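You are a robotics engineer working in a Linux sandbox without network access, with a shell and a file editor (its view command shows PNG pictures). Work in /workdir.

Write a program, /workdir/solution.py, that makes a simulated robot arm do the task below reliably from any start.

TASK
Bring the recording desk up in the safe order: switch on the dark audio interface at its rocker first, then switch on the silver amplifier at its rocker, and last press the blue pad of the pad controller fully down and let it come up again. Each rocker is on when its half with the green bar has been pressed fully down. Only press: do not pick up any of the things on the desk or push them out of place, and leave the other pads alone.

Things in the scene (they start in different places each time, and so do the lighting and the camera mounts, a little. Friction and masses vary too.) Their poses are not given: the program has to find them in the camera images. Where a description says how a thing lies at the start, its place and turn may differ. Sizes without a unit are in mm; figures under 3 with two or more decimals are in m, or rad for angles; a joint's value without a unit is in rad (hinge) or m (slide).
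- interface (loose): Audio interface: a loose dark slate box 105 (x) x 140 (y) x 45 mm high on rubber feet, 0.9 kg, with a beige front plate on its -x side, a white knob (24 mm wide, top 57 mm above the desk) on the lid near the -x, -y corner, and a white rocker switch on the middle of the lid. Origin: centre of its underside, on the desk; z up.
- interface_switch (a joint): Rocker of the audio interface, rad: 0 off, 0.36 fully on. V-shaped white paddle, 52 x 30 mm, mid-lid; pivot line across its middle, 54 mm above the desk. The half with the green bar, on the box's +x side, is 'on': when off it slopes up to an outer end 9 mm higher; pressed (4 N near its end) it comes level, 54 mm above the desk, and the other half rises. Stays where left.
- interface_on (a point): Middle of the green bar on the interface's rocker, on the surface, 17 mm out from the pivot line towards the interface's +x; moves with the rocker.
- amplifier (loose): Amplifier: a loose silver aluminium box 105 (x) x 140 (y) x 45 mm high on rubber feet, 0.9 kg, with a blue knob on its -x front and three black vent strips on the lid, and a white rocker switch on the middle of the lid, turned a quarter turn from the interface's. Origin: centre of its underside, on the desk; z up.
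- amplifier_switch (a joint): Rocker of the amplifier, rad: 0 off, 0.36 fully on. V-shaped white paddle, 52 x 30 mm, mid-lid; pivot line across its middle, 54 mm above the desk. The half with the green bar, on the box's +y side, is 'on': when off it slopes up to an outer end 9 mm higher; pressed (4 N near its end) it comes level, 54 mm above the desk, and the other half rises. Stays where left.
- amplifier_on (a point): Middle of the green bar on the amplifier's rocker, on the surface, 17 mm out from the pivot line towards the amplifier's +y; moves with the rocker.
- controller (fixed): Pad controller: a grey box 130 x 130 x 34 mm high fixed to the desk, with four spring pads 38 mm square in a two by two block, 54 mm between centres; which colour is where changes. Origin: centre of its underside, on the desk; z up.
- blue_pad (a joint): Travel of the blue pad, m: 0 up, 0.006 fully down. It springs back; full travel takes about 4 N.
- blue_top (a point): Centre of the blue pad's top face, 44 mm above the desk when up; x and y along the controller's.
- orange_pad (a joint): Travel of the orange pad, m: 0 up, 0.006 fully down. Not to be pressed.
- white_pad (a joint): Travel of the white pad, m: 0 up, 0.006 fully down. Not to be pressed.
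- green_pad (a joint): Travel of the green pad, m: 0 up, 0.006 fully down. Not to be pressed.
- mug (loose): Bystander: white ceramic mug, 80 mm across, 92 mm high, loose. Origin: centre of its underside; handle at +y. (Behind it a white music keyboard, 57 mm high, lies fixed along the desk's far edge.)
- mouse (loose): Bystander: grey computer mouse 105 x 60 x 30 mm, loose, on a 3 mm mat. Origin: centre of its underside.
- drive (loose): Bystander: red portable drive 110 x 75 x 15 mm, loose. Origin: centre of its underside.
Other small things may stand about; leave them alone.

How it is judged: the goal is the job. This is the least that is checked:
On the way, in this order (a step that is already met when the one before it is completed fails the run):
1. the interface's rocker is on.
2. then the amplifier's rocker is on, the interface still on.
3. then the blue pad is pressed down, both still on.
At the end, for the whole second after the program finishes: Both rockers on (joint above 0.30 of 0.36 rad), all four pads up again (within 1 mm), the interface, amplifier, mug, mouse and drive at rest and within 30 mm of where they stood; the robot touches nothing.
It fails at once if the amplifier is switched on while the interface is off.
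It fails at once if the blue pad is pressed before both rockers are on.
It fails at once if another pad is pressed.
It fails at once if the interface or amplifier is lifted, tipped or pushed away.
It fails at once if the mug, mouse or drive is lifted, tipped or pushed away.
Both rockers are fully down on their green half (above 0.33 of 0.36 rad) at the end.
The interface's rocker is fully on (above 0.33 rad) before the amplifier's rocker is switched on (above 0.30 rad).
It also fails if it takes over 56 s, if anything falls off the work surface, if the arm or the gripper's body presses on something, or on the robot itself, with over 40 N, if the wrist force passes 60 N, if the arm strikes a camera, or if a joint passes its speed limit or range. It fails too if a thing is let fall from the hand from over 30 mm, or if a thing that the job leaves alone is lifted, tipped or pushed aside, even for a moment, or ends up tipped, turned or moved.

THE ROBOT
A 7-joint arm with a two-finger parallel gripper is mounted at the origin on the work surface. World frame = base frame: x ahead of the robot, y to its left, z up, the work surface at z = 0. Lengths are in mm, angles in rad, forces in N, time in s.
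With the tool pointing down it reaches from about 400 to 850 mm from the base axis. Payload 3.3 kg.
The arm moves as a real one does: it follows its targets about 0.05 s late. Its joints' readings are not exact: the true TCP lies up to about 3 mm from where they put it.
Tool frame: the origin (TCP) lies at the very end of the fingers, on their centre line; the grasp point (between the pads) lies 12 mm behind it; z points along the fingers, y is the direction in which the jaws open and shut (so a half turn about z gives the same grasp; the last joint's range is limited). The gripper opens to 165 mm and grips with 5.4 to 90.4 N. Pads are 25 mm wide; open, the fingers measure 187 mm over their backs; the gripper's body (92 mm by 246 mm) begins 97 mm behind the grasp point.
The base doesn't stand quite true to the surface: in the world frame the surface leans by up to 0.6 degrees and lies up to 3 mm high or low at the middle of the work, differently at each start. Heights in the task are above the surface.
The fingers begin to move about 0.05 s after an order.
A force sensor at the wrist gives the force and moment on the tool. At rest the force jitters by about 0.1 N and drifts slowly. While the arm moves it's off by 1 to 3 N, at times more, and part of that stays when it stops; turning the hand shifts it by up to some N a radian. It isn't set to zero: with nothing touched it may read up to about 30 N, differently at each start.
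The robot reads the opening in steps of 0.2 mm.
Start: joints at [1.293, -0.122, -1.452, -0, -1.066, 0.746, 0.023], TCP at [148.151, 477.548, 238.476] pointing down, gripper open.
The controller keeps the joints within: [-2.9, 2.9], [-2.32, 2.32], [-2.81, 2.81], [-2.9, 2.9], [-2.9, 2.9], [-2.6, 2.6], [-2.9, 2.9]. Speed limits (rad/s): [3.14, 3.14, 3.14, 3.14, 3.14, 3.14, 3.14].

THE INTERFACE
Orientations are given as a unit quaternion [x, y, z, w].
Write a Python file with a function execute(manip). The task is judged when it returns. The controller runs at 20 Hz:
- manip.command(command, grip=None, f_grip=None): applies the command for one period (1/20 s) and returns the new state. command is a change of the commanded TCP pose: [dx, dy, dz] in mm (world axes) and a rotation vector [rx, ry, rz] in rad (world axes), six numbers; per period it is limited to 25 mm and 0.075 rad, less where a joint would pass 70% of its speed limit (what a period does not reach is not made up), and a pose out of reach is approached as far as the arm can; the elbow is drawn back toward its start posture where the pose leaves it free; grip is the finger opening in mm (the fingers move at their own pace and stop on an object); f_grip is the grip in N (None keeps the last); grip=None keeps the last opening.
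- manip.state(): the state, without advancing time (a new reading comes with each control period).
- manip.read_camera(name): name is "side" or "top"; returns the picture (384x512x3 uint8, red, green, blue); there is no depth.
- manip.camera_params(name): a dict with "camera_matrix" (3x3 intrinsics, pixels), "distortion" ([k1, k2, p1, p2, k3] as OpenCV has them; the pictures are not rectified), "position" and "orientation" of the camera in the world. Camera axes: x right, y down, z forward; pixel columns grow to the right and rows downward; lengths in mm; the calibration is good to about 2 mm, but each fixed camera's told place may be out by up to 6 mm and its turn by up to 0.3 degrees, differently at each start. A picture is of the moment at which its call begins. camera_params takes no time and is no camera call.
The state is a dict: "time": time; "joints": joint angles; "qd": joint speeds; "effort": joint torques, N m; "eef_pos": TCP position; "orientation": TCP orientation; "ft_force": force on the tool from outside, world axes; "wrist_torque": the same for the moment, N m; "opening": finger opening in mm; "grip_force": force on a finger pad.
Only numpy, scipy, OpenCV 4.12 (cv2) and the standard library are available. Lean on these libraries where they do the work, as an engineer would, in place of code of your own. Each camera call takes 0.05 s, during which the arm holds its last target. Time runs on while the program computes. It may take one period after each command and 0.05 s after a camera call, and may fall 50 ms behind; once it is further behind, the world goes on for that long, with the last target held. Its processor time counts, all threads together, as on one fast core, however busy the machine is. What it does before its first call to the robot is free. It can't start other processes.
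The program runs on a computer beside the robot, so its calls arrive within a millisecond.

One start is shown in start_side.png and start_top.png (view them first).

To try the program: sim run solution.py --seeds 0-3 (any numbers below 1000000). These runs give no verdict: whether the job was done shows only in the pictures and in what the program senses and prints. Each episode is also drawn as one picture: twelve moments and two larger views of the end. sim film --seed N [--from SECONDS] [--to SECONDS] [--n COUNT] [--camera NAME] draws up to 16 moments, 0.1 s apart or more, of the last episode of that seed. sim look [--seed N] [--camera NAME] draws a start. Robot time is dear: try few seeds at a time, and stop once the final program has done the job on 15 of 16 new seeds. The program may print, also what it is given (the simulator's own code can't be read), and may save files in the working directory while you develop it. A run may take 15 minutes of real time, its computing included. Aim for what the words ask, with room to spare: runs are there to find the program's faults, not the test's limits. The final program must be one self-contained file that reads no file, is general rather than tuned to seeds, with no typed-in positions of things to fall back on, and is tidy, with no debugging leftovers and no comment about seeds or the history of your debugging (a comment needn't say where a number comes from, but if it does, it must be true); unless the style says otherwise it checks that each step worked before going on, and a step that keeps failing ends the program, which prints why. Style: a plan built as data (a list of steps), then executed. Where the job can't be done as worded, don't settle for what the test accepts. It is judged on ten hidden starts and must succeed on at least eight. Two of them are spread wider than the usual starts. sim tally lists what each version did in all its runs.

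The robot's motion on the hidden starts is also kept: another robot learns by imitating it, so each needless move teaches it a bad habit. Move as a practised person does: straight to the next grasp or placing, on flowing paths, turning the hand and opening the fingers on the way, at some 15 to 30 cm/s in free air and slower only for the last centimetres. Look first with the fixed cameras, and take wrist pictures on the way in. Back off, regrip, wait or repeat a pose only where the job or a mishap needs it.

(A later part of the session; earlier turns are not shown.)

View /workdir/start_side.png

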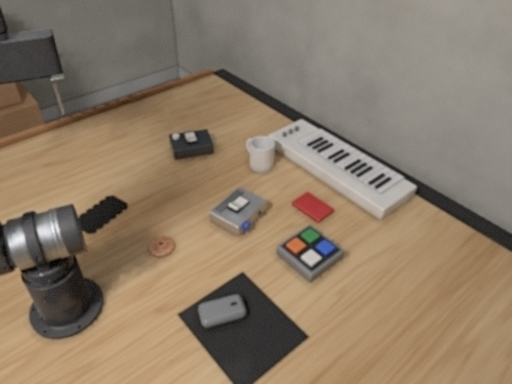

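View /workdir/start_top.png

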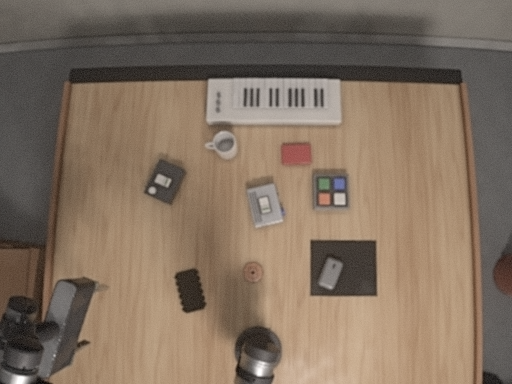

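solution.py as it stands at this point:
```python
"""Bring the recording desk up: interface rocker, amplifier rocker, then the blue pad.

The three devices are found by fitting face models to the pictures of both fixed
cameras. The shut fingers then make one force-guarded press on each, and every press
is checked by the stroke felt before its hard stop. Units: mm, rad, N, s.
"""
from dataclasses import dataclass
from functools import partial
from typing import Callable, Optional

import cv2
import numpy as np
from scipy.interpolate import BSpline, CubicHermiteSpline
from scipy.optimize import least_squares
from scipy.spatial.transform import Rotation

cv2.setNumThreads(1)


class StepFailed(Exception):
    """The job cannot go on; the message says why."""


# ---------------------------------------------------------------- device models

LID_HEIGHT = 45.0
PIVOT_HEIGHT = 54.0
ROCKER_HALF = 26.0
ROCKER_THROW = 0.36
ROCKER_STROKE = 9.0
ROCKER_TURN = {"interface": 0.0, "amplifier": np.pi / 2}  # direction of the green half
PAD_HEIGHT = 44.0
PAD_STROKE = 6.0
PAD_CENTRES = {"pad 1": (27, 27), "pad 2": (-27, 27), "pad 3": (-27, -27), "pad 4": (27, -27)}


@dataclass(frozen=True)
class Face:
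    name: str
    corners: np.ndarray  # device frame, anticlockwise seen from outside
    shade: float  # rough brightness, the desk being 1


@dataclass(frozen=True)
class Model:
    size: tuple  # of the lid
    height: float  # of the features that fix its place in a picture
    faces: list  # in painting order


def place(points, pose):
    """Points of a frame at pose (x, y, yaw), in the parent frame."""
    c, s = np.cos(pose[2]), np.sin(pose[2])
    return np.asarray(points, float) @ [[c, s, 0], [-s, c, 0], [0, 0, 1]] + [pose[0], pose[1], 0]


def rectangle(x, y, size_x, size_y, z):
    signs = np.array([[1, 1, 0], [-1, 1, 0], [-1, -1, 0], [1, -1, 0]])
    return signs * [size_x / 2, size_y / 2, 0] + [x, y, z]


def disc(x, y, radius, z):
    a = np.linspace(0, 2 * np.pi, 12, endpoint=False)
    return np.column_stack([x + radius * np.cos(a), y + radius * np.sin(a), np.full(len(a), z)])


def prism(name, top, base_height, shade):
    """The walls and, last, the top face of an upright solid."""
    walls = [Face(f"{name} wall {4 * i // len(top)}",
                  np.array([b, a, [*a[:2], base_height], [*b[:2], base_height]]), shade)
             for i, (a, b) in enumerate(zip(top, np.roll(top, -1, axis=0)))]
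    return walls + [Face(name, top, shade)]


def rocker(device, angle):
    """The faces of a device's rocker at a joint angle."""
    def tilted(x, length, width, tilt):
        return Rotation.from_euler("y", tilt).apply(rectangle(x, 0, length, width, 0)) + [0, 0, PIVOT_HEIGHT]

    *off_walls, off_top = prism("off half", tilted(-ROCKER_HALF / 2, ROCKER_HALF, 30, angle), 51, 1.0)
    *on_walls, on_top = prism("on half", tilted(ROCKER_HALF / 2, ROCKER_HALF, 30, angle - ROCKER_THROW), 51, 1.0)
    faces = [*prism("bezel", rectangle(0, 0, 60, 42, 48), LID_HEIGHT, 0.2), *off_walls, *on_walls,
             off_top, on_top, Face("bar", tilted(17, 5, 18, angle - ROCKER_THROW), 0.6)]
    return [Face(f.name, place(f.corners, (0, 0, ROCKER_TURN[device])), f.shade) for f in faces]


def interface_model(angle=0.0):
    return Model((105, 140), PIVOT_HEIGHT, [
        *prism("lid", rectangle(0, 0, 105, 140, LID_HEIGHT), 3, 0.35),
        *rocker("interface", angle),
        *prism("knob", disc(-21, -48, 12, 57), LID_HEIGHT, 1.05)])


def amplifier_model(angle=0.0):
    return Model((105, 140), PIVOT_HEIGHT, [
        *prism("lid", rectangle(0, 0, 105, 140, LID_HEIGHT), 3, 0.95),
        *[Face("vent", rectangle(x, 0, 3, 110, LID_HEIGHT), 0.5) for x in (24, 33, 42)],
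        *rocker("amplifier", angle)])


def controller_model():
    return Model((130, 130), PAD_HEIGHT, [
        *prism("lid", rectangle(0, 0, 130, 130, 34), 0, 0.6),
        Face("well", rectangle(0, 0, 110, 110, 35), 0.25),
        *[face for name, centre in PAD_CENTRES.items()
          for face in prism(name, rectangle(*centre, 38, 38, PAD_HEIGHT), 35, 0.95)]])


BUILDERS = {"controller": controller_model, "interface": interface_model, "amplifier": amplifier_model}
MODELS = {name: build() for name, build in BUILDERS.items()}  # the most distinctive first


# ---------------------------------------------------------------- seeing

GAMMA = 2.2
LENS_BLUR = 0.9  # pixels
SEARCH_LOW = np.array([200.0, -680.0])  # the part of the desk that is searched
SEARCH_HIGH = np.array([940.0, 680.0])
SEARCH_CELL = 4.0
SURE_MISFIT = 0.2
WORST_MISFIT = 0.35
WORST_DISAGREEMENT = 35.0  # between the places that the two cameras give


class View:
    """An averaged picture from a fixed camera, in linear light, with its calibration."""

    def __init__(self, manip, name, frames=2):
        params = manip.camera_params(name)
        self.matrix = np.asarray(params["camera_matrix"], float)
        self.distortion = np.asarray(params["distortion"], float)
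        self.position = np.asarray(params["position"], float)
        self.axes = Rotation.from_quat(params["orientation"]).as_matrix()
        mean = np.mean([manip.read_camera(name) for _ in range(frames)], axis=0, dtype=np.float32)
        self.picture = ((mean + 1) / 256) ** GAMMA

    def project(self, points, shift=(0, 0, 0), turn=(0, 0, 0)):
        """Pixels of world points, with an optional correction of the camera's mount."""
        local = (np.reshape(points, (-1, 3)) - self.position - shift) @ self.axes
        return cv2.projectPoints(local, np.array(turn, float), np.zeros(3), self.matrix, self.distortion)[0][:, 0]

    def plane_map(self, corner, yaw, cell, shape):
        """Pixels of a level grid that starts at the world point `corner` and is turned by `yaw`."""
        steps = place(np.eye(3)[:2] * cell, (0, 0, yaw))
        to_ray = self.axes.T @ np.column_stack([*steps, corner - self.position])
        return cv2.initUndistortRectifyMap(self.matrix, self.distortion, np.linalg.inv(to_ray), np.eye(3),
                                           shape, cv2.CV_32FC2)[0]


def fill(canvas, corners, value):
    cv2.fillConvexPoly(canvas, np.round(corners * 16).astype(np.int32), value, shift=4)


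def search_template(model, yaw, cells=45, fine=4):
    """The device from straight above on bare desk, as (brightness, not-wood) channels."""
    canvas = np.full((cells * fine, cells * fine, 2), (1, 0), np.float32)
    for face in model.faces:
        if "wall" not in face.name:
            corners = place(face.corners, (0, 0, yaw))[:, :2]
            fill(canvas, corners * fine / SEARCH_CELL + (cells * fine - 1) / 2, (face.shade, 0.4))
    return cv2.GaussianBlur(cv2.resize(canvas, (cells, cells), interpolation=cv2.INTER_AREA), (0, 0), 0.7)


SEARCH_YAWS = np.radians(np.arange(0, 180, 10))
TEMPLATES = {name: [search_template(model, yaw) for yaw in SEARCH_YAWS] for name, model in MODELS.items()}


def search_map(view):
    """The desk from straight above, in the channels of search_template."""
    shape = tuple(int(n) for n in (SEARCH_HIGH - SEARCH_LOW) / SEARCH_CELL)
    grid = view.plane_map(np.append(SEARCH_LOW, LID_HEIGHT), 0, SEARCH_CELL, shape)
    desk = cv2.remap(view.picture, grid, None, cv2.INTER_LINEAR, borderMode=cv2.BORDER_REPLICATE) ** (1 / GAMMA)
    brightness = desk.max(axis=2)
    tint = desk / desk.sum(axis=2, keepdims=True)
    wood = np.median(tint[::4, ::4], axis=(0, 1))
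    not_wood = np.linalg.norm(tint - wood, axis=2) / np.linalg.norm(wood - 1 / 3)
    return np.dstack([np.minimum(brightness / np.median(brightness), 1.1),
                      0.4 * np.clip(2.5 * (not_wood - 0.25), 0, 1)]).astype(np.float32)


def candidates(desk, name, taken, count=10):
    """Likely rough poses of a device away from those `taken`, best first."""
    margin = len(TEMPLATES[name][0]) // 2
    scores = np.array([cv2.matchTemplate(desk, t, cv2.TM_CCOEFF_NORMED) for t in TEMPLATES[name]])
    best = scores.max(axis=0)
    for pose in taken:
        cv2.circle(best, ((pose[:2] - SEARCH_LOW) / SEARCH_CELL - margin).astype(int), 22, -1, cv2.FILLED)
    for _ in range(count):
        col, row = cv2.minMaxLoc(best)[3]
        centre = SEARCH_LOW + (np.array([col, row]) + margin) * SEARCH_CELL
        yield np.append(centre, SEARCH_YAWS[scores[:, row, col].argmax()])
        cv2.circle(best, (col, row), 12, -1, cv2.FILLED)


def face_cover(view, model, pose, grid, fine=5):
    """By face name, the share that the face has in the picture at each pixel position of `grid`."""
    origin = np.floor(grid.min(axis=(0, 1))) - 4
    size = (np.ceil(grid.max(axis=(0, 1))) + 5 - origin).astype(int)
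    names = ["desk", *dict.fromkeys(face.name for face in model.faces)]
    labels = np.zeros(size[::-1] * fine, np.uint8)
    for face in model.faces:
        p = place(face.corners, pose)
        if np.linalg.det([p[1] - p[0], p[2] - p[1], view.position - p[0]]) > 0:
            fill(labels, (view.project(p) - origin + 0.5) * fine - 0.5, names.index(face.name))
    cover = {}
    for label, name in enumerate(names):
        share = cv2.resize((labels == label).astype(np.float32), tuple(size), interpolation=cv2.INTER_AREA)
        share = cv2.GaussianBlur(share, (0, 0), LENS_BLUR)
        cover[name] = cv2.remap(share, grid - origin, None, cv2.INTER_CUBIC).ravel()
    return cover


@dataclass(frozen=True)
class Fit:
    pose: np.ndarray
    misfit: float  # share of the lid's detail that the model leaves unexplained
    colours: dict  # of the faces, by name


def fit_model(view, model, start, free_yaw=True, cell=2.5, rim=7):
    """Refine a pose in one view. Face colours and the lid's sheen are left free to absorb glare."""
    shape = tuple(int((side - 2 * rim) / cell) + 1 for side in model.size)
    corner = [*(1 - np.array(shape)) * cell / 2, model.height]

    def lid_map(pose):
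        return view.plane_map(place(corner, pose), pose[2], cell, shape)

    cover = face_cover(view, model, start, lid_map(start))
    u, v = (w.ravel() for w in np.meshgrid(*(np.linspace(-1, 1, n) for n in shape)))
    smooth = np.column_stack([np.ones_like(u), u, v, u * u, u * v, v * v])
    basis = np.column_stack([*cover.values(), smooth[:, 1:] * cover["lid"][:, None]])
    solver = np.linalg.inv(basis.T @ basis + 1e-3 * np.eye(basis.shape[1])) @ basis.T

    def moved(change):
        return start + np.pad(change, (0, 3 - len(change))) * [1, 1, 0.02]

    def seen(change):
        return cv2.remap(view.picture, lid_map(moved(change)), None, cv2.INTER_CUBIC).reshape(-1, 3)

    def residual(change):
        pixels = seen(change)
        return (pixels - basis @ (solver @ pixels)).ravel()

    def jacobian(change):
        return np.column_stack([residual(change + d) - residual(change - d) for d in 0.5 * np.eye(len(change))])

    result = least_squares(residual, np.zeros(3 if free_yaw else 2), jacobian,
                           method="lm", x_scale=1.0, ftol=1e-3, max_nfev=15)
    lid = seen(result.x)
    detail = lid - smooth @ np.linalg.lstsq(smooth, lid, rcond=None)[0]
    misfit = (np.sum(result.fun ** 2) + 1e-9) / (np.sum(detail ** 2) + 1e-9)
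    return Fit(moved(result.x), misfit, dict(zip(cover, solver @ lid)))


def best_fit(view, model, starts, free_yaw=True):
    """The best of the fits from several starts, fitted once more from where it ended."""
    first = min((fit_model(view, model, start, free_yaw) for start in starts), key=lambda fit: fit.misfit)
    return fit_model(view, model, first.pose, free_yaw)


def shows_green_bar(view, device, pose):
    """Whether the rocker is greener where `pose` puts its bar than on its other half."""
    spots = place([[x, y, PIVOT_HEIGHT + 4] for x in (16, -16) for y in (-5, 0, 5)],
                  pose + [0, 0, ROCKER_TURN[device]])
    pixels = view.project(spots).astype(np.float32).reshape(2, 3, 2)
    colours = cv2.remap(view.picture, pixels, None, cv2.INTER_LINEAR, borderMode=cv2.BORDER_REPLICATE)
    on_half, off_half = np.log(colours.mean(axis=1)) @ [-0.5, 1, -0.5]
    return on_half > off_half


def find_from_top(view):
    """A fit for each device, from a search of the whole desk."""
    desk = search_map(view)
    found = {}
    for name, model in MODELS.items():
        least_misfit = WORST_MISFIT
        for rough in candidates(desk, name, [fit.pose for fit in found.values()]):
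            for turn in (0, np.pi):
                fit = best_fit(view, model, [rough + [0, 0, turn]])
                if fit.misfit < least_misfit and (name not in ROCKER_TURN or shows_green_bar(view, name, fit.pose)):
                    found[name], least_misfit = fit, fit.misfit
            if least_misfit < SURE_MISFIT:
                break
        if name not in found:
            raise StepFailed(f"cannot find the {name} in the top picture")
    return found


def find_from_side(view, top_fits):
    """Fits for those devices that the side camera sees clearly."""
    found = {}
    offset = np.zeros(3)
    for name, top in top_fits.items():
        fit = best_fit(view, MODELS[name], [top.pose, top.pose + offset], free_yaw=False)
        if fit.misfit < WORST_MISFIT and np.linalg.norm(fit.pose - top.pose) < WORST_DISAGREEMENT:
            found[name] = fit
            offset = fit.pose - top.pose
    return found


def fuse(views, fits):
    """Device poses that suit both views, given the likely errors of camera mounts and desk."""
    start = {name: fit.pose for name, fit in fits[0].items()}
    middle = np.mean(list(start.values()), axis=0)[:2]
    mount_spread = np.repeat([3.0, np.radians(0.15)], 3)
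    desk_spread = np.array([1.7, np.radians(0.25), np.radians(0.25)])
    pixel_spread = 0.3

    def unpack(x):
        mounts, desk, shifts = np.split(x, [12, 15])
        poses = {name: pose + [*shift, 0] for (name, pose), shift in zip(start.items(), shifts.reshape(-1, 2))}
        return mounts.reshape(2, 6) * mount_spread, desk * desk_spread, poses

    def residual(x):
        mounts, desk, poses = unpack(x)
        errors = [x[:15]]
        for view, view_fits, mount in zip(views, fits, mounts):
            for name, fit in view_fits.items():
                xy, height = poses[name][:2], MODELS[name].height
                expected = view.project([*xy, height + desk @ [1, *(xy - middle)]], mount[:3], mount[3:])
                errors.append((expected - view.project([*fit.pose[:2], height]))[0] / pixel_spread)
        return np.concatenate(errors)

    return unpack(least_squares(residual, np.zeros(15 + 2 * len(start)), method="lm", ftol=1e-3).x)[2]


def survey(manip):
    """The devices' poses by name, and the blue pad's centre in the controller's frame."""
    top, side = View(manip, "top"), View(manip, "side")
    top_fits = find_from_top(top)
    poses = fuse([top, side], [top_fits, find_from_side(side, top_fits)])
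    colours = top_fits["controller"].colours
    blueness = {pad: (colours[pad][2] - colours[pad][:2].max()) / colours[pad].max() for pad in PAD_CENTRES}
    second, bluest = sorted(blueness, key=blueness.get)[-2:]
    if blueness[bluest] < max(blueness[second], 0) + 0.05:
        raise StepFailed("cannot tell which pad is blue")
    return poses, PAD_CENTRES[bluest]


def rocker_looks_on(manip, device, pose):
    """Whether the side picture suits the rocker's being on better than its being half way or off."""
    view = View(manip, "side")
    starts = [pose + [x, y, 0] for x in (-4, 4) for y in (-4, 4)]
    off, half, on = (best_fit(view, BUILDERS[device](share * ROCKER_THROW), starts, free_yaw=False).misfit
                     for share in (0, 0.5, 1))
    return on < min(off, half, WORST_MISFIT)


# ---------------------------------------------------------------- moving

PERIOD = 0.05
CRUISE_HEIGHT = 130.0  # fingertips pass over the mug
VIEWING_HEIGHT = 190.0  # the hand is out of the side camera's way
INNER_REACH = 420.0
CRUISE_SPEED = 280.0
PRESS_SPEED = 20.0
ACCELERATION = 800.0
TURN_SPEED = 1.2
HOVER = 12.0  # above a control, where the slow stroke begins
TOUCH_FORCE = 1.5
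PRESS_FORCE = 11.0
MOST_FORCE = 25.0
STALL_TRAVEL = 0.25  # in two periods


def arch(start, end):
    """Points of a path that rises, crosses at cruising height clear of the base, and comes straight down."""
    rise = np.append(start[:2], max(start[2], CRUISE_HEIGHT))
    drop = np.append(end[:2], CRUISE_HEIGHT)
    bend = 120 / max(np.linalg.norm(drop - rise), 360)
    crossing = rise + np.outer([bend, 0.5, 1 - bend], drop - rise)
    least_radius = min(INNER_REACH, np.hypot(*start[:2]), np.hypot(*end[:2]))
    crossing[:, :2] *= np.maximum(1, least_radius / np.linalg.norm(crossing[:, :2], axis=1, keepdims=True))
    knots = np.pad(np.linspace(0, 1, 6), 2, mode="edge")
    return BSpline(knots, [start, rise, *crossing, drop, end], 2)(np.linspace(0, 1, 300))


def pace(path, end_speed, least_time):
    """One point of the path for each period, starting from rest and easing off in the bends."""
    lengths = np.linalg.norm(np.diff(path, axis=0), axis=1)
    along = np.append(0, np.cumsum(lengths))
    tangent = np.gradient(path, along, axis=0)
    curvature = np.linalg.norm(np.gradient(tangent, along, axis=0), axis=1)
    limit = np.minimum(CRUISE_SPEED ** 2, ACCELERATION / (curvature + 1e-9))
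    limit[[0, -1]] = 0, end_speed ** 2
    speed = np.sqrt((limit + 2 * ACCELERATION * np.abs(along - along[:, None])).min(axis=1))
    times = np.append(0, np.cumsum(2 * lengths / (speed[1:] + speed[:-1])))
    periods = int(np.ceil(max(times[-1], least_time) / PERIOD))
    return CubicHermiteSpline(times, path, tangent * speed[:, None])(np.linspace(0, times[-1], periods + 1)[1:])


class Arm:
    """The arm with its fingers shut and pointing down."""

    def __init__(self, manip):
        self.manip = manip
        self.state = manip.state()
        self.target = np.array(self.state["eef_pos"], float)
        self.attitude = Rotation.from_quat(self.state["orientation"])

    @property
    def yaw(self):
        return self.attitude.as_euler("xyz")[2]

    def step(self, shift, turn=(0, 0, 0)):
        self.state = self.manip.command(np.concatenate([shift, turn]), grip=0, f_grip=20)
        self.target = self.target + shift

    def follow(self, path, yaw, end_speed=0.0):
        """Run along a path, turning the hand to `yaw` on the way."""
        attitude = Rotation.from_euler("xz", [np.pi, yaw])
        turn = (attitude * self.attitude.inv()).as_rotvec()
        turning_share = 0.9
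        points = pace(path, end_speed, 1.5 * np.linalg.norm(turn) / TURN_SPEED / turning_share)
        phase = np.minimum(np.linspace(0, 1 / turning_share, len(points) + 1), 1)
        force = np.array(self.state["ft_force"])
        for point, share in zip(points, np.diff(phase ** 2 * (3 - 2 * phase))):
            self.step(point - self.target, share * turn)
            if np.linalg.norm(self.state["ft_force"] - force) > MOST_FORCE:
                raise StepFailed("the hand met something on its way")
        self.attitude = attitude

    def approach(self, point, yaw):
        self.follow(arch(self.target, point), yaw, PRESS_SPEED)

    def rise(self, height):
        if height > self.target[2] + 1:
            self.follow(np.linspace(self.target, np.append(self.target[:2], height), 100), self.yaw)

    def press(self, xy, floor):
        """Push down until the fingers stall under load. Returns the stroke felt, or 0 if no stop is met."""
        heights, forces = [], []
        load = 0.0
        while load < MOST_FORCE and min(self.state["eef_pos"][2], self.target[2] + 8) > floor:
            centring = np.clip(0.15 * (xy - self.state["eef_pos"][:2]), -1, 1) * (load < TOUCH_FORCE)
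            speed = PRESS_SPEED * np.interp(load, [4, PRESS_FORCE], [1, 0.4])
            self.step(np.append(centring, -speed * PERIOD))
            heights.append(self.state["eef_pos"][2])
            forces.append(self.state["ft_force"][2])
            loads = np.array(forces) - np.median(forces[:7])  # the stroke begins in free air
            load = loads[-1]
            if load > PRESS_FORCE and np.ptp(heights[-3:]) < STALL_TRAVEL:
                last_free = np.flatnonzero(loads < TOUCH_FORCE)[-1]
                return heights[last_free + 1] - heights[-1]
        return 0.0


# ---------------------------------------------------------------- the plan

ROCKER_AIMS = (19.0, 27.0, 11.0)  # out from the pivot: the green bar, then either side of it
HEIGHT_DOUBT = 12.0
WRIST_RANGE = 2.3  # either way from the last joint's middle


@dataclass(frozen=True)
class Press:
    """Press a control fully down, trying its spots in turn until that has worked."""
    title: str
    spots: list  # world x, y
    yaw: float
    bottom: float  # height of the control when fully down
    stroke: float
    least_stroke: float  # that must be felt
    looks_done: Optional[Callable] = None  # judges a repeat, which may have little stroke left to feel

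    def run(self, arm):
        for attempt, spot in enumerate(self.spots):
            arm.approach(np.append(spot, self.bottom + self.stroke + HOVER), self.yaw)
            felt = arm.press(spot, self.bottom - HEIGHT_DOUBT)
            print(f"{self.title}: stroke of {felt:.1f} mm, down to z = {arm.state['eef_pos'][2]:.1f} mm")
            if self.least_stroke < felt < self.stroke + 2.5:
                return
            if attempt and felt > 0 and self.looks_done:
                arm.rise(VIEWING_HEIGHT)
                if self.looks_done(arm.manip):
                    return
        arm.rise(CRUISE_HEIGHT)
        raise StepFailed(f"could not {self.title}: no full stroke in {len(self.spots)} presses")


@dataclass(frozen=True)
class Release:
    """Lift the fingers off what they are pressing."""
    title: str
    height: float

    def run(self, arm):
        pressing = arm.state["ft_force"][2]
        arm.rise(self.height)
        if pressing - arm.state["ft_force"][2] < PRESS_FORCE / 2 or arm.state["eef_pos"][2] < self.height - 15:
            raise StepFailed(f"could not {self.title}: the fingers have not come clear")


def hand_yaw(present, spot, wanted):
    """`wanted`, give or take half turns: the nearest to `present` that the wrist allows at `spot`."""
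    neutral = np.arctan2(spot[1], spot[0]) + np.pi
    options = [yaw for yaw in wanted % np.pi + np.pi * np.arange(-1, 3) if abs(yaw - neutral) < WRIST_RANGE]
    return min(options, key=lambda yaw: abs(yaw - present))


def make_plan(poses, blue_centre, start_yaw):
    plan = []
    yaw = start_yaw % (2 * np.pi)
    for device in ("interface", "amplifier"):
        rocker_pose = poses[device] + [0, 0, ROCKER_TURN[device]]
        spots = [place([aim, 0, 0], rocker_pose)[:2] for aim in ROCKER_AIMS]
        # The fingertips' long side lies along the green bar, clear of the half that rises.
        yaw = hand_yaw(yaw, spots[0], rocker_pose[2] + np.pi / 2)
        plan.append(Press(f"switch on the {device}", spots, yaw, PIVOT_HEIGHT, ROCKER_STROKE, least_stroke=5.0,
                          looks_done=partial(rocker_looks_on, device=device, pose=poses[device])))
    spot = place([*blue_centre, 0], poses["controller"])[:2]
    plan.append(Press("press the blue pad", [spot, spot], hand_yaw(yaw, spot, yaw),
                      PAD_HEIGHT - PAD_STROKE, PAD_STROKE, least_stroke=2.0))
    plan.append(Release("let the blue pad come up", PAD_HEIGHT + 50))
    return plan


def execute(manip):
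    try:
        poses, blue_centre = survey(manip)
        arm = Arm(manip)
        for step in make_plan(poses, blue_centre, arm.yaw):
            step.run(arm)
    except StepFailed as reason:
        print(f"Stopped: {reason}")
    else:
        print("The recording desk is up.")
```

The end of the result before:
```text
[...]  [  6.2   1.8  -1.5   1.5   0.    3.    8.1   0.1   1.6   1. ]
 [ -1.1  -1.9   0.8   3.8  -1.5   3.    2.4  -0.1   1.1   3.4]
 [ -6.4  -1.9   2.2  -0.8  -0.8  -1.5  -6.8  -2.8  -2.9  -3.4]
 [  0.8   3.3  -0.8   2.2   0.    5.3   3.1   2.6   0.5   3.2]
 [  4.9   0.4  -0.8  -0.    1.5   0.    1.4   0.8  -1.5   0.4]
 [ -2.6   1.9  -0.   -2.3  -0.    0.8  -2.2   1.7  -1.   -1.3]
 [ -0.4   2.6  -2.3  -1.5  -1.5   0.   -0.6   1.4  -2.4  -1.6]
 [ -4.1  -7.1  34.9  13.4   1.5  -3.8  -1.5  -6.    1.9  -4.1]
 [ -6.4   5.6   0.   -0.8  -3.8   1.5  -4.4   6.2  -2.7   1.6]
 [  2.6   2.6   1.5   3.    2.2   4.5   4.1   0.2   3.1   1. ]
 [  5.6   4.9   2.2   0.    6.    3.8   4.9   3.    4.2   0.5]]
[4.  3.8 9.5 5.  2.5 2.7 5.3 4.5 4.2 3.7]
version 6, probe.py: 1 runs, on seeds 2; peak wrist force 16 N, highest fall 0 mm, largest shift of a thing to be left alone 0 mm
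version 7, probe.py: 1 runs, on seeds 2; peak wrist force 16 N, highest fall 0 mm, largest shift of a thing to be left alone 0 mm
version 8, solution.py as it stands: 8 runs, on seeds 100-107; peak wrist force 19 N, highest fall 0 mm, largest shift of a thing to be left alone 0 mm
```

```bash
cd /workdir; python3 - <<'E'
s=open('solution.py').read()
s=s.replace("ROCKER_AIMS = (19.0, 27.0, 11.0)  # out from the pivot: the green bar, then either side of it","ROCKER_AIMS = (20.5, 30.0, 11.0)  # out from the pivot: covering the green bar, then further out, then further in")
a=s.index('def rocker_looks_on');b=s.index('# ---------------------------------------------------------------- moving')
s=s[:a]+'''def rocker_looks_on(manip, device, pose):
    """Whether the side picture suits the rocker's being on better than its being part way or off."""
    view = View(manip, "side", frames=4)
    starts = [pose + [x, y, 0] for x in (-4, 4) for y in (-4, 4)]
    *others, on = (best_fit(view, BUILDERS[device](share * ROCKER_THROW), starts, free_yaw=False).misfit
                   for share in (0, 0.35, 0.7, 1))
    return on < min(*others, WORST_MISFIT)


'''+s[b:]
open('solution.py','w').write(s)
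E
mk(){ (cat solution.py; echo "ERR=$1"; cat probe_tail.py) > probe.py; sim run probe.py --seeds $2 | cut -c1-220; }
mk "[(-8,0),(15,0)]" 2; mk "[(-18,0),(0,0)]" 2
```

```text
seed 2: ran (37.85 s, 0.85 s of it while the program computed)
  peaks (forces smoothed over 0.04 s; joint_speed as a share of its limit): {'wrist_N': 16.17, 'joint_speed': 0.43}
  printed:
    switch on the interface: stroke of 3.2 mm, down to z = 57.2 mm
    switch on the interface: stroke of 2.2 mm, down to z = 55.7 mm
    switch on the amplifier: stroke of 6.2 mm, down to z = 44.4 mm
    press the blue pad: stroke of 5.3 mm, down to z = 36.3 mm
    probe switch on the interface 55.91:3.2 55.91:3.5 55.89:4.6 55.87:5.8 55.84:7.2 55.81:8.6 55.80:10.1 55.77:11.4 55.75:12.8 55.73:14.1 True
    probe switch on the amplifier 59.91:2.7 59.78:3.3 59.51:3.7 59.17:3.7 58.79:3.9 58.39:4.1 57.98:4.0 57.55:4.0 57.13:3.8 56.72:3.9 56.32:4.2 55.95:4.4 55.60:4.3 55.26:4.6 54.91:4.5 54.56:4.7 54.20:4.8 53.84:5.0 53.49:
    probe press the blue pad 42.41:1.1 42.14:1.0 41.82:1.1 41.49:1.3 41.14:1.6 40.79:1.7 40.44:1.6 40.09:2.0 39.74:2.4 39.39:2.5 39.04:2.6 38.68:2.8 38.34:3.1 37.98:3.0 37.64:3.3 37.29:3.4 36.94:3.6 36.59:3.8 36.50:6.6 3
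seed 2 drawn, picture: /workdir/pics/film_36_2.png
1 run
seed 2: ran (39.31 s, 0.86 s of it while the program computed)
  peaks (forces smoothed over 0.04 s; joint_speed as a share of its limit): {'wrist_N': 16.27, 'joint_speed': 0.42}
  printed:
    switch on the interface: stroke of 0.2 mm, down to z = 56.6 mm
    switch on the interface: stroke of 2.7 mm, down to z = 57.3 mm
    switch on the interface: stroke of 5.6 mm, down to z = 56.0 mm
    switch on the amplifier: stroke of 8.4 mm, down to z = 53.1 mm
    press the blue pad: stroke of 4.4 mm, down to z = 36.3 mm
    probe switch on the interface 63.20:2.2 63.14:3.4 63.04:3.7 62.76:3.9 62.37:3.8 61.89:3.8 61.36:3.8 60.83:4.0 60.32:4.4 59.83:4.1 59.37:3.9 58.93:4.1 58.50:4.0 58.10:3.9 57.71:4.1 57.33:4.0 56.96:3.9 56.60:4.1 56.24:
    probe switch on the amplifier 53.31:2.8 53.28:4.6 53.23:6.9 53.20:8.6 53.17:10.1 53.13:11.7 53.10:13.3 53.06:15.0 True
    probe press the blue pad 42.41:1.1 42.14:0.9 41.82:1.0 41.49:1.4 41.15:1.6 40.80:1.5 40.45:1.8 40.10:1.9 39.74:2.1 39.39:2.3 39.04:2.6 38.69:2.4 38.34:2.9 37.99:3.1 37.64:3.2 37.28:3.4 36.93:3.7 36.58:3.8 36.50:6.7 3
seed 2 drawn, picture: /workdir/pics/film_37_2.png
1 run
```

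```bash
cd /workdir; python3 - <<'E'
s=open('solution.py').read()
s=s.replace('''                last_free = np.flatnonzero(loads < TOUCH_FORCE)[-1]
                return heights[last_free + 1] - heights[-1]
''','''                return heights[first_touch(loads)] - heights[-1]
''')
s=s.replace('''class Arm:''','''def first_touch(loads, settling=5):
    """Index of the sample that begins the first firm contact of a press."""
    firm = np.minimum(loads, np.append(loads[1:], np.inf)) > FIRM_FORCE
    firm[:min(settling, len(firm) - 1)] = False
    free = np.flatnonzero(loads[:firm.argmax()] < TOUCH_FORCE)
    return free[-1] + 1 if len(free) else 0


class Arm:''')
s=s.replace("PRESS_FORCE = 11.0","FIRM_FORCE = 2.3\nPRESS_FORCE = 11.0")
a=s.index('ROCKER_AIMS =');b=s.index('@dataclass(frozen=True)\nclass Release')
s=s[:a]+'''ROCKER_AIM = 20.5  # out from the pivot: the fingertips cover the green bar and the outer end
ROCKER_NUDGE = 9.0  # change of aim for a repeat
ATTEMPTS = 3
HEIGHT_DOUBT = 12.0
WRIST_RANGE = 2.3  # either way from the last joint's middle


def press_control(arm, spot, yaw, bottom, stroke):
    """Go to a control and press it to its stop, expected at height `bottom`. Returns the stroke felt."""
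    arm.approach(np.append(spot, bottom + stroke + HOVER), yaw)
    felt = arm.press(spot, bottom - HEIGHT_DOUBT)
    print(f"  stroke of {felt:.1f} mm, down to z = {arm.state['eef_pos'][2]:.1f} mm")
    return felt


@dataclass(frozen=True)
class SwitchOn:
    """Press a rocker's green half fully down."""
    title: str
    device: str
    pose: np.ndarray

    def run(self, arm):
        rocker_pose = self.pose + [0, 0, ROCKER_TURN[self.device]]
        # The fingertips' long side lies along the green bar, clear of the half that rises.
        yaw = hand_yaw(arm.yaw, self.pose, rocker_pose[2] + np.pi / 2)
        aim = ROCKER_AIM
        for attempt in range(ATTEMPTS):
            felt = press_control(arm, place([aim, 0, 0], rocker_pose)[:2], yaw, PIVOT_HEIGHT, ROCKER_STROKE)
            short, slipped = felt < ROCKER_STROKE - 4, felt > ROCKER_STROKE + 2.5
            low = arm.state["eef_pos"][2] < PIVOT_HEIGHT - 6
            if not (short or slipped or low):
                return
            # A repeat may have little stroke left, and the desk may lie low: the camera settles these.
            if felt > 0 and not slipped and (attempt or not short):
                arm.rise(VIEWING_HEIGHT)
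                if rocker_looks_on(arm.manip, self.device, self.pose):
                    return
            aim += -ROCKER_NUDGE if slipped or low else ROCKER_NUDGE
        arm.rise(CRUISE_HEIGHT)
        raise StepFailed(f"the {self.device}'s rocker was not confirmed on after {ATTEMPTS} presses")


@dataclass(frozen=True)
class PressPad:
    """Press a spring pad fully down."""
    title: str
    spot: np.ndarray

    def run(self, arm):
        yaw = hand_yaw(arm.yaw, self.spot, arm.yaw)
        for _ in range(ATTEMPTS):
            # The first part of the spring's travel is too soft to feel.
            if press_control(arm, self.spot, yaw, PAD_HEIGHT - PAD_STROKE, PAD_STROKE) > PAD_STROKE / 3:
                return
        arm.rise(CRUISE_HEIGHT)
        raise StepFailed(f"the pad was not felt to go down in {ATTEMPTS} presses")


'''+s[b:]
s=s.replace('f"could not {self.title}: the fingers have not come clear"','"the fingers have not come clear"')
a=s.index('def hand_yaw');b=s.index('def make_plan');hy=s[a:b]
hy=hy.replace("abs(yaw - present))","abs(yaw - present))")
s=s[:a]+'''def make_plan(poses, blue_centre):
    return [
        SwitchOn("Switch on the interface", "interface", poses["interface"]),
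        SwitchOn("Switch on the amplifier", "amplifier", poses["amplifier"]),
        PressPad("Press the blue pad", place([*blue_centre, 0], poses["controller"])[:2]),
        Release("Let the blue pad come up", PAD_HEIGHT + 50),
    ]


def execute(manip):
    try:
        plan = make_plan(*survey(manip))
        arm = Arm(manip)
        for step in plan:
            print(step.title)
            step.run(arm)
    except StepFailed as reason:
        print(f"Stopped: {reason}")
    else:
        print("The recording desk is up.")
'''
s=s.replace("def press_control",hy+"def press_control",1)
s=s.replace('''
    @property
    def yaw(self):
        return self.attitude.as_euler("xyz")[2]
''','''        self.yaw = self.attitude.as_euler("xyz")[2] % (2 * np.pi)  # kept unwrapped from here on
''').replace("        self.attitude = attitude\n","        self.attitude, self.yaw = attitude, yaw\n")
s=s.replace('''        turn = (attitude * self.attitude.inv()).as_rotvec()
''','''        swing = np.array([0, 0, yaw - self.yaw])
        levelling = (Rotation.from_euler("xz", [np.pi, self.yaw]) * self.attitude.inv()).as_rotvec()
''').replace("1.5 * np.linalg.norm(turn) /","1.5 * abs(swing[2]) /").replace('''            self.step(point - self.target, share * turn)
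''','''            self.step(point - self.target, share * swing + levelling)
            levelling = 0
''').replace('''        attitude = Rotation.from_euler("xz", [np.pi, yaw])
''','').replace("self.attitude, self.yaw = attitude, yaw",'self.attitude, self.yaw = Rotation.from_euler("xz", [np.pi, yaw]), yaw')
s=s.replace("from functools import partial\nfrom typing import Callable, Optional\n","")
open('solution.py','w').write(s)
E
cat > probe_tail.py <<'E'
def execute(manip):
    global rocker_looks_on
    poses,blue=survey(manip);arm=Arm(manip);bad=dict(poses)
    for n,e in zip(ROCKER_TURN,ERR): bad[n]=np.append(place([*e,0],poses[n]+[0,0,ROCKER_TURN[n]])[:2],poses[n][2])
    look=rocker_looks_on
    def spy(m,d,p):
        r=look(m,d,poses[d]);print('  look',r);return r
    rocker_looks_on=spy
    for st in make_plan(bad,blue): print(st.title);st.run(arm)
    for n in ROCKER_TURN:
        rp=poses[n]+[0,0,ROCKER_TURN[n]];print('probe',n)
        press_control(arm,place([21,0,0],rp)[:2],hand_yaw(arm.yaw,rp,rp[2]+np.pi/2),54,9)
E
mk(){ (cat solution.py; echo "ERR=$1"; cat probe_tail.py) > probe.py; sim run probe.py --seeds $2 | cut -c1-220; }
mk "[(-8,0),(15,0)]" 2; mk "[(-18,0),(20,0)]" 2; sed -n '/^PERIOD/,/^ROCKER_AIM/p' solution.py
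```

```text
seed 2: ran (28.28 s, 0.73 s of it while the program computed)
  peaks (forces smoothed over 0.04 s; joint_speed as a share of its limit): {'wrist_N': 16.7, 'joint_speed': 0.43}
  printed:
    Switch on the interface
      stroke of 3.2 mm, down to z = 57.2 mm
      stroke of 2.2 mm, down to z = 55.7 mm
      look True
    Switch on the amplifier
      stroke of 11.0 mm, down to z = 44.4 mm
      look False
      stroke of 6.6 mm, down to z = 53.0 mm
    Press the blue pad
      stroke of 5.3 mm, down to z = 36.3 mm
    Let the blue pad come up
    probe interface
      stroke of 0.1 mm, down to z = 55.8 mm
    probe amplifier
      stroke of 0.1 mm, down to z = 53.1 mm
seed 2 drawn, picture: /workdir/pics/film_38_2.png
1 run
seed 2: ran (30.77 s, 0.72 s of it while the program computed)
  peaks (forces smoothed over 0.04 s; joint_speed as a share of its limit): {'wrist_N': 15.34, 'joint_speed': 0.42}
  printed:
    Switch on the interface
      stroke of 0.2 mm, down to z = 56.6 mm
      stroke of 2.5 mm, down to z = 57.4 mm
      look False
      stroke of 2.8 mm, down to z = 55.7 mm
      look True
    Switch on the amplifier
      stroke of 0.0 mm, down to z = 44.5 mm
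      stroke of 8.9 mm, down to z = 52.8 mm
    Press the blue pad
      stroke of 4.4 mm, down to z = 36.3 mm
    Let the blue pad come up
    probe interface
      stroke of 0.1 mm, down to z = 55.8 mm
    probe amplifier
      stroke of 0.1 mm, down to z = 53.1 mm
seed 2 drawn, picture: /workdir/pics/film_39_2.png
1 run
PERIOD = 0.05
CRUISE_HEIGHT = 130.0  # fingertips pass over the mug
VIEWING_HEIGHT = 190.0  # the hand is out of the side camera's way
INNER_REACH = 420.0
CRUISE_SPEED = 280.0
PRESS_SPEED = 20.0
ACCELERATION = 800.0
TURN_SPEED = 1.2
HOVER = 12.0  # above a control, where the slow stroke begins
TOUCH_FORCE = 1.5
FIRM_FORCE = 2.3
PRESS_FORCE = 11.0
MOST_FORCE = 25.0
STALL_TRAVEL = 0.25  # in two periods


def arch(start, end):
    """Points of a path that rises, crosses at cruising height clear of the base, and comes straight down."""
    rise = np.append(start[:2], max(start[2], CRUISE_HEIGHT))
    drop = np.append(end[:2], CRUISE_HEIGHT)
    bend = 120 / max(np.linalg.norm(drop - rise), 360)
    crossing = rise + np.outer([bend, 0.5, 1 - bend], drop - rise)
    least_radius = min(INNER_REACH, np.hypot(*start[:2]), np.hypot(*end[:2]))
    crossing[:, :2] *= np.maximum(1, least_radius / np.linalg.norm(crossing[:, :2], axis=1, keepdims=True))
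    knots = np.pad(np.linspace(0, 1, 6), 2, mode="edge")
    return BSpline(knots, [start, rise, *crossing, drop, end], 2)(np.linspace(0, 1, 300))


def pace(path, end_speed, least_time):
    """One point of the path for each period, starting from rest and easing off in the bends."""
    lengths = np.linalg.norm(np.diff(path, axis=0), axis=1)
    along = np.append(0, np.cumsum(lengths))
    tangent = np.gradient(path, along, axis=0)
    curvature = np.linalg.norm(np.gradient(tangent, along, axis=0), axis=1)
    limit = np.minimum(CRUISE_SPEED ** 2, ACCELERATION / (curvature + 1e-9))
    limit[[0, -1]] = 0, end_speed ** 2
    speed = np.sqrt((limit + 2 * ACCELERATION * np.abs(along - along[:, None])).min(axis=1))
    times = np.append(0, np.cumsum(2 * lengths / (speed[1:] + speed[:-1])))
    periods = int(np.ceil(max(times[-1], least_time) / PERIOD))
    return CubicHermiteSpline(times, path, tangent * speed[:, None])(np.linspace(0, times[-1], periods + 1)[1:])


def first_touch(loads, settling=5):
    """Index of the sample that begins the first firm contact of a press."""
    firm = np.minimum(loads, np.append(loads[1:], np.inf)) > FIRM_FORCE
    firm[:min(settling, len(firm) - 1)] = False
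    free = np.flatnonzero(loads[:firm.argmax()] < TOUCH_FORCE)
    return free[-1] + 1 if len(free) else 0


class Arm:
    """The arm with its fingers shut and pointing down."""

    def __init__(self, manip):
        self.manip = manip
        self.state = manip.state()
        self.target = np.array(self.state["eef_pos"], float)
        self.attitude = Rotation.from_quat(self.state["orientation"])
        self.yaw = self.attitude.as_euler("xyz")[2] % (2 * np.pi)  # kept unwrapped from here on

    def step(self, shift, turn=(0, 0, 0)):
        self.state = self.manip.command(np.concatenate([shift, turn]), grip=0, f_grip=20)
        self.target = self.target + shift

    def follow(self, path, yaw, end_speed=0.0):
        """Run along a path, turning the hand to `yaw` on the way."""
        swing = np.array([0, 0, yaw - self.yaw])
        levelling = (Rotation.from_euler("xz", [np.pi, self.yaw]) * self.attitude.inv()).as_rotvec()
        turning_share = 0.9
        points = pace(path, end_speed, 1.5 * abs(swing[2]) / TURN_SPEED / turning_share)
        phase = np.minimum(np.linspace(0, 1 / turning_share, len(points) + 1), 1)
        force = np.array(self.state["ft_force"])
        for point, share in zip(points, np.diff(phase ** 2 * (3 - 2 * phase))):
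            self.step(point - self.target, share * swing + levelling)
            levelling = 0
            if np.linalg.norm(self.state["ft_force"] - force) > MOST_FORCE:
                raise StepFailed("the hand met something on its way")
        self.attitude, self.yaw = Rotation.from_euler("xz", [np.pi, yaw]), yaw

    def approach(self, point, yaw):
        self.follow(arch(self.target, point), yaw, PRESS_SPEED)

    def rise(self, height):
        if height > self.target[2] + 1:
            self.follow(np.linspace(self.target, np.append(self.target[:2], height), 100), self.yaw)

    def press(self, xy, floor):
        """Push down until the fingers stall under load. Returns the stroke felt, or 0 if no stop is met."""
        heights, forces = [], []
        load = 0.0
        while load < MOST_FORCE and min(self.state["eef_pos"][2], self.target[2] + 8) > floor:
            centring = np.clip(0.15 * (xy - self.state["eef_pos"][:2]), -1, 1) * (load < TOUCH_FORCE)
            speed = PRESS_SPEED * np.interp(load, [4, PRESS_FORCE], [1, 0.4])
            self.step(np.append(centring, -speed * PERIOD))
            heights.append(self.state["eef_pos"][2])
            forces.append(self.state["ft_force"][2])
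            loads = np.array(forces) - np.median(forces[:7])  # the stroke begins in free air
            load = loads[-1]
            if load > PRESS_FORCE and np.ptp(heights[-3:]) < STALL_TRAVEL:
                return heights[first_touch(loads)] - heights[-1]
        return 0.0


# ---------------------------------------------------------------- the plan

ROCKER_AIM = 20.5  # out from the pivot: the fingertips cover the green bar and the outer end
```

```bash
cd /workdir; python3 - <<'E'
s=open('solution.py').read()
def r(a,b):
    global s
    assert a in s,a
    s=s.replace(a,b)
r('''        self.attitude = Rotation.from_quat(self.state["orientation"])
        self.yaw = self.attitude.as_euler("xyz")[2] % (2 * np.pi)  # kept unwrapped from here on
''','''        self.yaw = Rotation.from_quat(self.state["orientation"]).as_euler("xyz")[2] % (2 * np.pi)
        self.free_force = np.array(self.state["ft_force"])  # the reading with nothing touched
''')
r('''        levelling = (Rotation.from_euler("xz", [np.pi, self.yaw]) * self.attitude.inv()).as_rotvec()
''','')
r("swing = np.array([0, 0, yaw - self.yaw])","turn = yaw - self.yaw");r("abs(swing[2])","abs(turn)")
r("share * swing + levelling)\n            levelling = 0\n","share * turn)\n")
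r('''        force = np.array(self.state["ft_force"])\n''','')
r("- force) > MOST_FORCE","- self.free_force) > MOST_FORCE")
r('self.attitude, self.yaw = Rotation.from_euler("xz", [np.pi, yaw]), yaw','self.yaw = yaw')
r("def step(self, shift, turn=(0, 0, 0))","def step(self, shift, turn=0.0)");r("np.concatenate([shift, turn])","np.append(shift, [0, 0, turn])")
r("        heights, forces = [], []\n",'        self.free_force = np.array(self.state["ft_force"])\n        heights, forces = [], []\n')
r("MOST_FORCE = 25.0","MOST_FORCE = 30.0")
open('solution.py','w').write(s)
E
python3 -m pyflakes solution.py; sim run solution.py --seeds 200-207 > r1.txt; grep -v drawn r1.txt | grep -vE "Switch|Press the|Let the" | sed 's/peaks.*limit)://;s/stroke of//;s/down to//' | tr -s ' ' | tr '\n' ' ' | sed 's/seed/\nseed/g'
```

```text

seed 200: ran (13.25 s, 0.5 s of it while the program computed)  {'wrist_N': 15.76, 'joint_speed': 0.18}  printed:  7.5 mm, z = 54.4 mm  8.3 mm, z = 57.3 mm  4.0 mm, z = 39.7 mm  The recording desk is up. 
seed 201: ran (14.01 s, 0.46 s of it while the program computed)  {'wrist_N': 15.36, 'joint_speed': 0.21}  printed:  8.3 mm, z = 51.4 mm  8.1 mm, z = 50.5 mm  4.3 mm, z = 37.5 mm  The recording desk is up. 
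seed 202: ran (13.96 s, 0.46 s of it while the program computed)  {'wrist_N': 14.98, 'joint_speed': 0.35}  printed:  8.1 mm, z = 52.3 mm  7.0 mm, z = 52.2 mm  5.1 mm, z = 37.5 mm  The recording desk is up. 
seed 203: ran (12.71 s, 0.46 s of it while the program computed)  {'wrist_N': 17.28, 'joint_speed': 0.21}  printed:  8.1 mm, z = 55.1 mm  7.7 mm, z = 56.6 mm  5.2 mm, z = 38.1 mm  The recording desk is up. 
seed 204: ran (13.42 s, 0.47 s of it while the program computed)  {'wrist_N': 16.95, 'joint_speed': 0.51}  printed:  7.0 mm, z = 55.6 mm  8.3 mm, z = 57.5 mm  5.0 mm, z = 39.7 mm  The recording desk is up. 
seed 205: ran (14.41 s, 0.46 s of it while the program computed)  {'wrist_N': 15.38, 'joint_speed': 0.23}  printed:  6.6 mm, z = 54.7 mm  7.5 mm, z = 55.0 mm  4.7 mm, z = 38.5 mm  The recording desk is up. 
seed 206: ran (14.46 s, 0.46 s of it while the program computed)  {'wrist_N': 16.05, 'joint_speed': 0.19}  printed:  7.4 mm, z = 53.5 mm  7.7 mm, z = 51.1 mm  4.4 mm, z = 36.3 mm  The recording desk is up. 
seed 207: ran (13.69 s, 0.44 s of it while the program computed)  {'wrist_N': 15.48, 'joint_speed': 0.51}  printed:  6.7 mm, z = 57.5 mm  8.0 mm, z = 57.2 mm  5.2 mm, z = 41.2 mm  The recording desk is up. 8 run
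```

```bash
cd /workdir; sim run solution.py --seeds 208-215 > r2.txt; grep -v drawn r2.txt | grep -vE "Switch|Press the|Let the" | sed 's/peaks.*limit)://;s/stroke of//;s/down to//' | tr -s ' ' | tr '\n' ' ' | sed 's/seed/\nseed/g'; echo; sim tally
python3 - <<'E'
import re,cv2,numpy as np
fs=re.findall(r'/workdir/\S+png',open('r1.txt').read()+open('r2.txt').read())
ims=[cv2.resize(cv2.imread(f)[790:1010,740:1080],None,fx=1.45,fy=1.45,interpolation=cv2.INTER_CUBIC) for f in fs]
cv2.imwrite('pics/ends.png',np.vstack([np.hstack(ims[i:i+4]) for i in range(0,16,4)]))
E
```

View /workdir/pics/ends.png

```text

seed 208: ran (13.81 s, 0.46 s of it while the program computed)  {'wrist_N': 16.44, 'joint_speed': 0.31}  printed:  8.3 mm, z = 55.5 mm  7.8 mm, z = 54.8 mm  4.3 mm, z = 40.6 mm  The recording desk is up. 
seed 209: ran (13.82 s, 0.47 s of it while the program computed)  {'wrist_N': 16.01, 'joint_speed': 0.5}  printed:  8.1 mm, z = 57.2 mm  8.2 mm, z = 56.5 mm  4.3 mm, z = 40.2 mm  The recording desk is up. 
seed 210: ran (13.72 s, 0.47 s of it while the program computed)  {'wrist_N': 13.84, 'joint_speed': 0.21}  printed:  8.3 mm, z = 53.9 mm  7.8 mm, z = 52.7 mm  4.8 mm, z = 39.5 mm  The recording desk is up. 
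seed 211: ran (12.75 s, 0.45 s of it while the program computed)  {'wrist_N': 16.59, 'joint_speed': 0.18}  printed:  8.1 mm, z = 55.3 mm  7.5 mm, z = 52.8 mm  5.5 mm, z = 37.7 mm  The recording desk is up. 
seed 212: ran (12.78 s, 0.43 s of it while the program computed)  {'wrist_N': 14.59, 'joint_speed': 0.19}  printed:  8.5 mm, z = 57.0 mm  7.6 mm, z = 58.0 mm  5.1 mm, z = 41.4 mm  The recording desk is up. 
seed 213: ran (16.52 s, 0.42 s of it while the program computed)  {'wrist_N': 15.67, 'joint_speed': 0.33}  printed:  7.5 mm, z = 55.0 mm  7.6 mm, z = 56.3 mm  4.7 mm, z = 39.0 mm  The recording desk is up. 
seed 214: ran (13.27 s, 0.42 s of it while the program computed)  {'wrist_N': 15.05, 'joint_speed': 0.23}  printed:  8.4 mm, z = 53.8 mm  7.5 mm, z = 55.0 mm  3.8 mm, z = 41.8 mm  The recording desk is up. 
seed 215: ran (14.0 s, 0.45 s of it while the program computed)  {'wrist_N': 15.83, 'joint_speed': 0.26}  printed:  8.6 mm, z = 54.1 mm  8.0 mm, z = 55.7 mm  5.6 mm, z = 38.9 mm  The recording desk is up. 8 run 
versions 1-1: 20 runs
version 2, ex.py: 1 runs, on seeds 5; peak wrist force 15 N, highest fall 0 mm, largest shift of a thing to be left alone 0 mm
version 3, solution.py: 2 runs, on seeds 1,9; peak wrist force 13 N, highest fall 0 mm, largest shift of a thing to be left alone 0 mm
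version 4, probe.py: 1 runs, on seeds 15; peak wrist force 16 N, highest fall 0 mm, largest shift of a thing to be left alone 0 mm
version 5, probe.py: 1 runs, on seeds 4; peak wrist force 16 N, highest fall 0 mm, largest shift of a thing to be left alone 0 mm
version 6, probe.py: 1 runs, on seeds 2; peak wrist force 16 N, highest fall 0 mm, largest shift of a thing to be left alone 0 mm
version 7, probe.py: 1 runs, on seeds 2; peak wrist force 16 N, highest fall 0 mm, largest shift of a thing to be left alone 0 mm
version 8, solution.py: 8 runs, on seeds 100-107; peak wrist force 19 N, highest fall 0 mm, largest shift of a thing to be left alone 0 mm
version 9, probe.py: 1 runs, on seeds 2; peak wrist force 16 N, highest fall 0 mm, largest shift of a thing to be left alone 0 mm
version 10, probe.py: 1 runs, on seeds 2; peak wrist force 16 N, highest fall 0 mm, largest shift of a thing to be left alone 0 mm
version 11, probe.py: 1 runs, on seeds 2; peak wrist force 17 N, highest fall 0 mm, largest shift of a thing to be left alone 0 mm
version 12, probe.py: 1 runs, on seeds 2; peak wrist force 15 N, highest fall 0 mm, largest shift of a thing to be left alone 0 mm
version 13, solution.py as it stands: 16 runs, on seeds 200-215; peak wrist force 17 N, highest fall 0 mm, largest shift of a thing to be left alone 0 mm
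```

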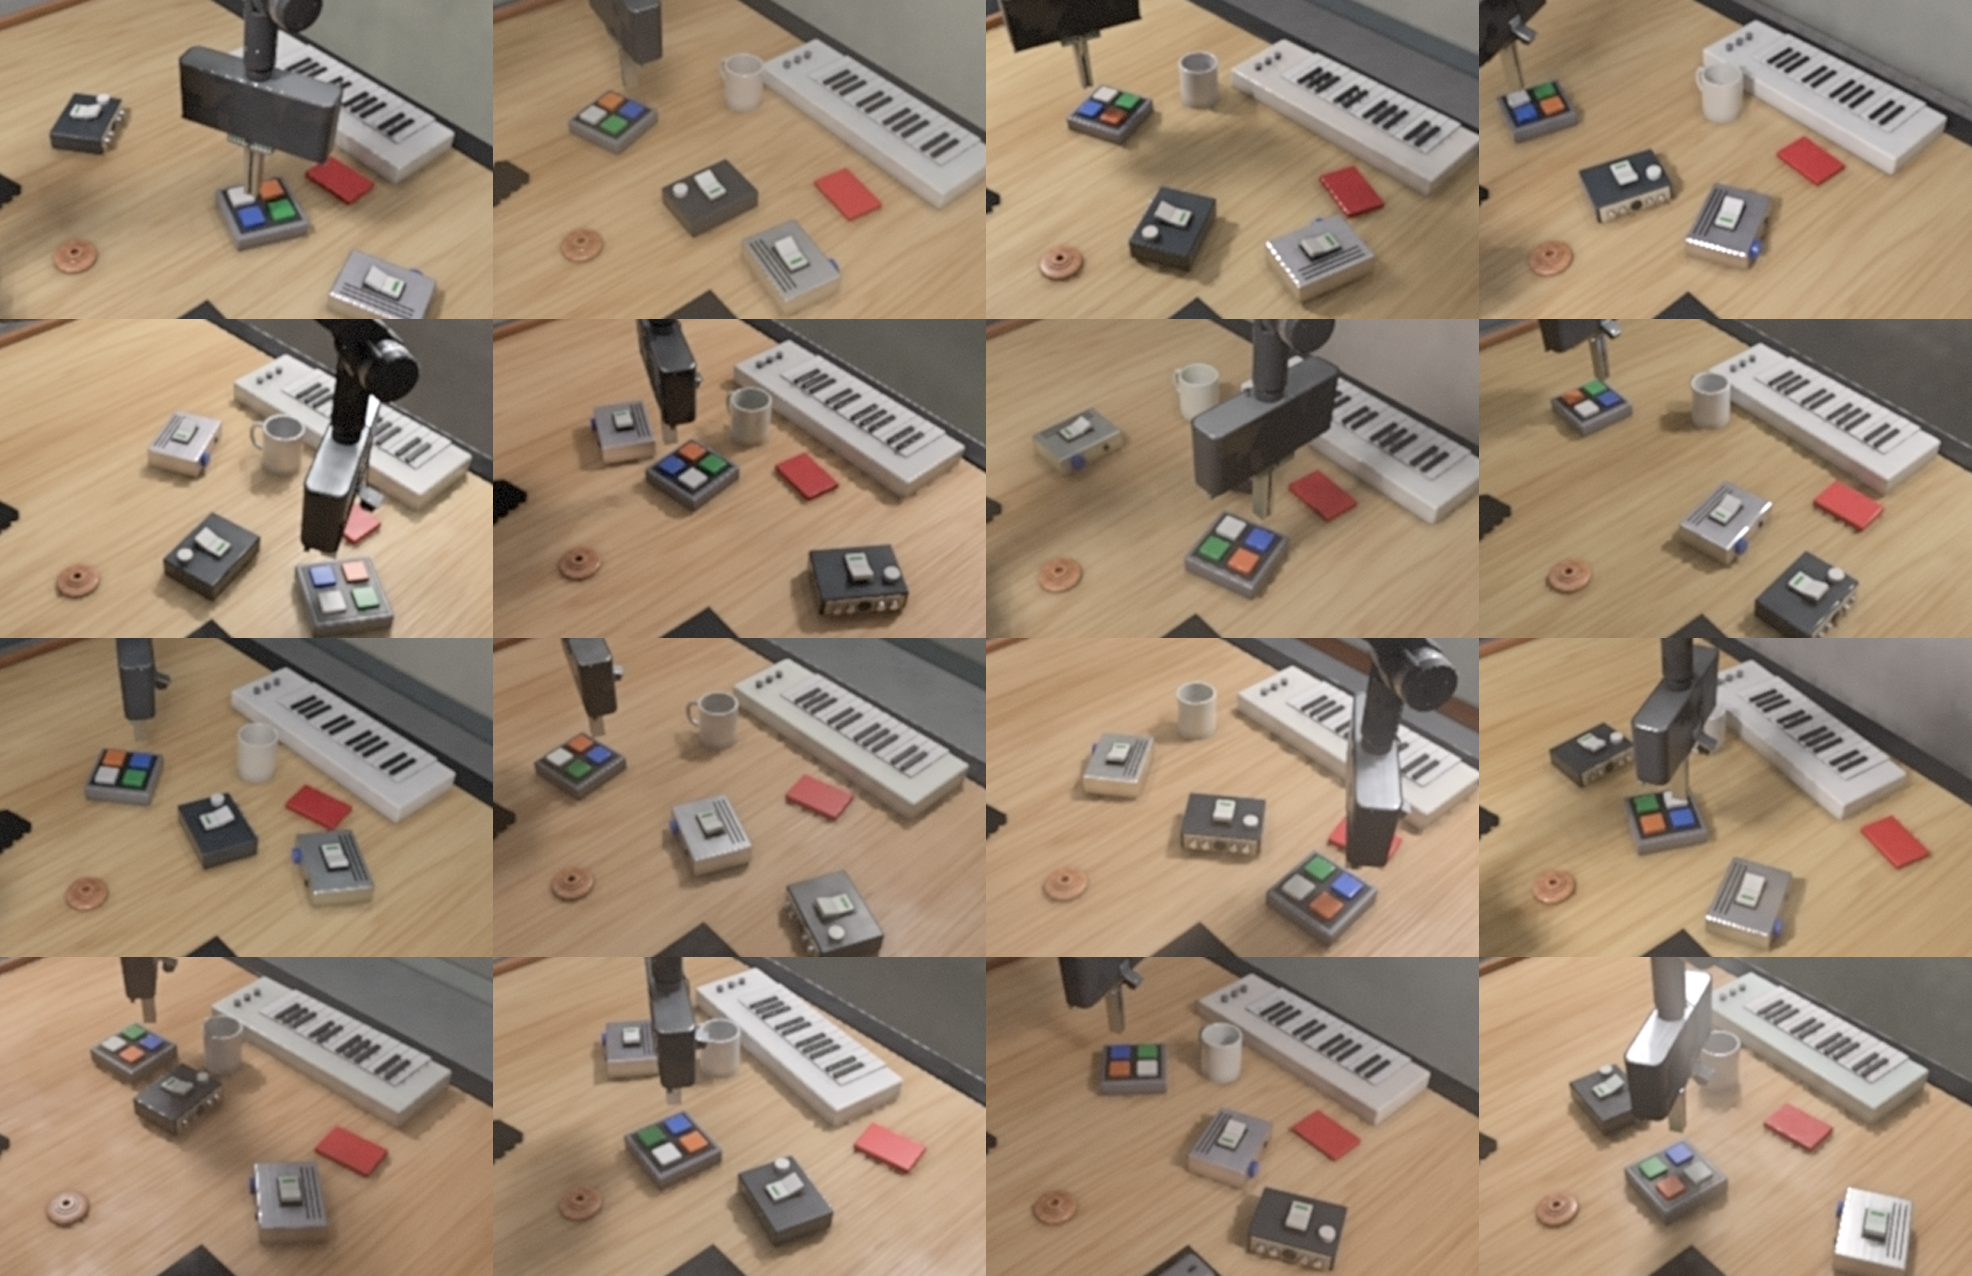

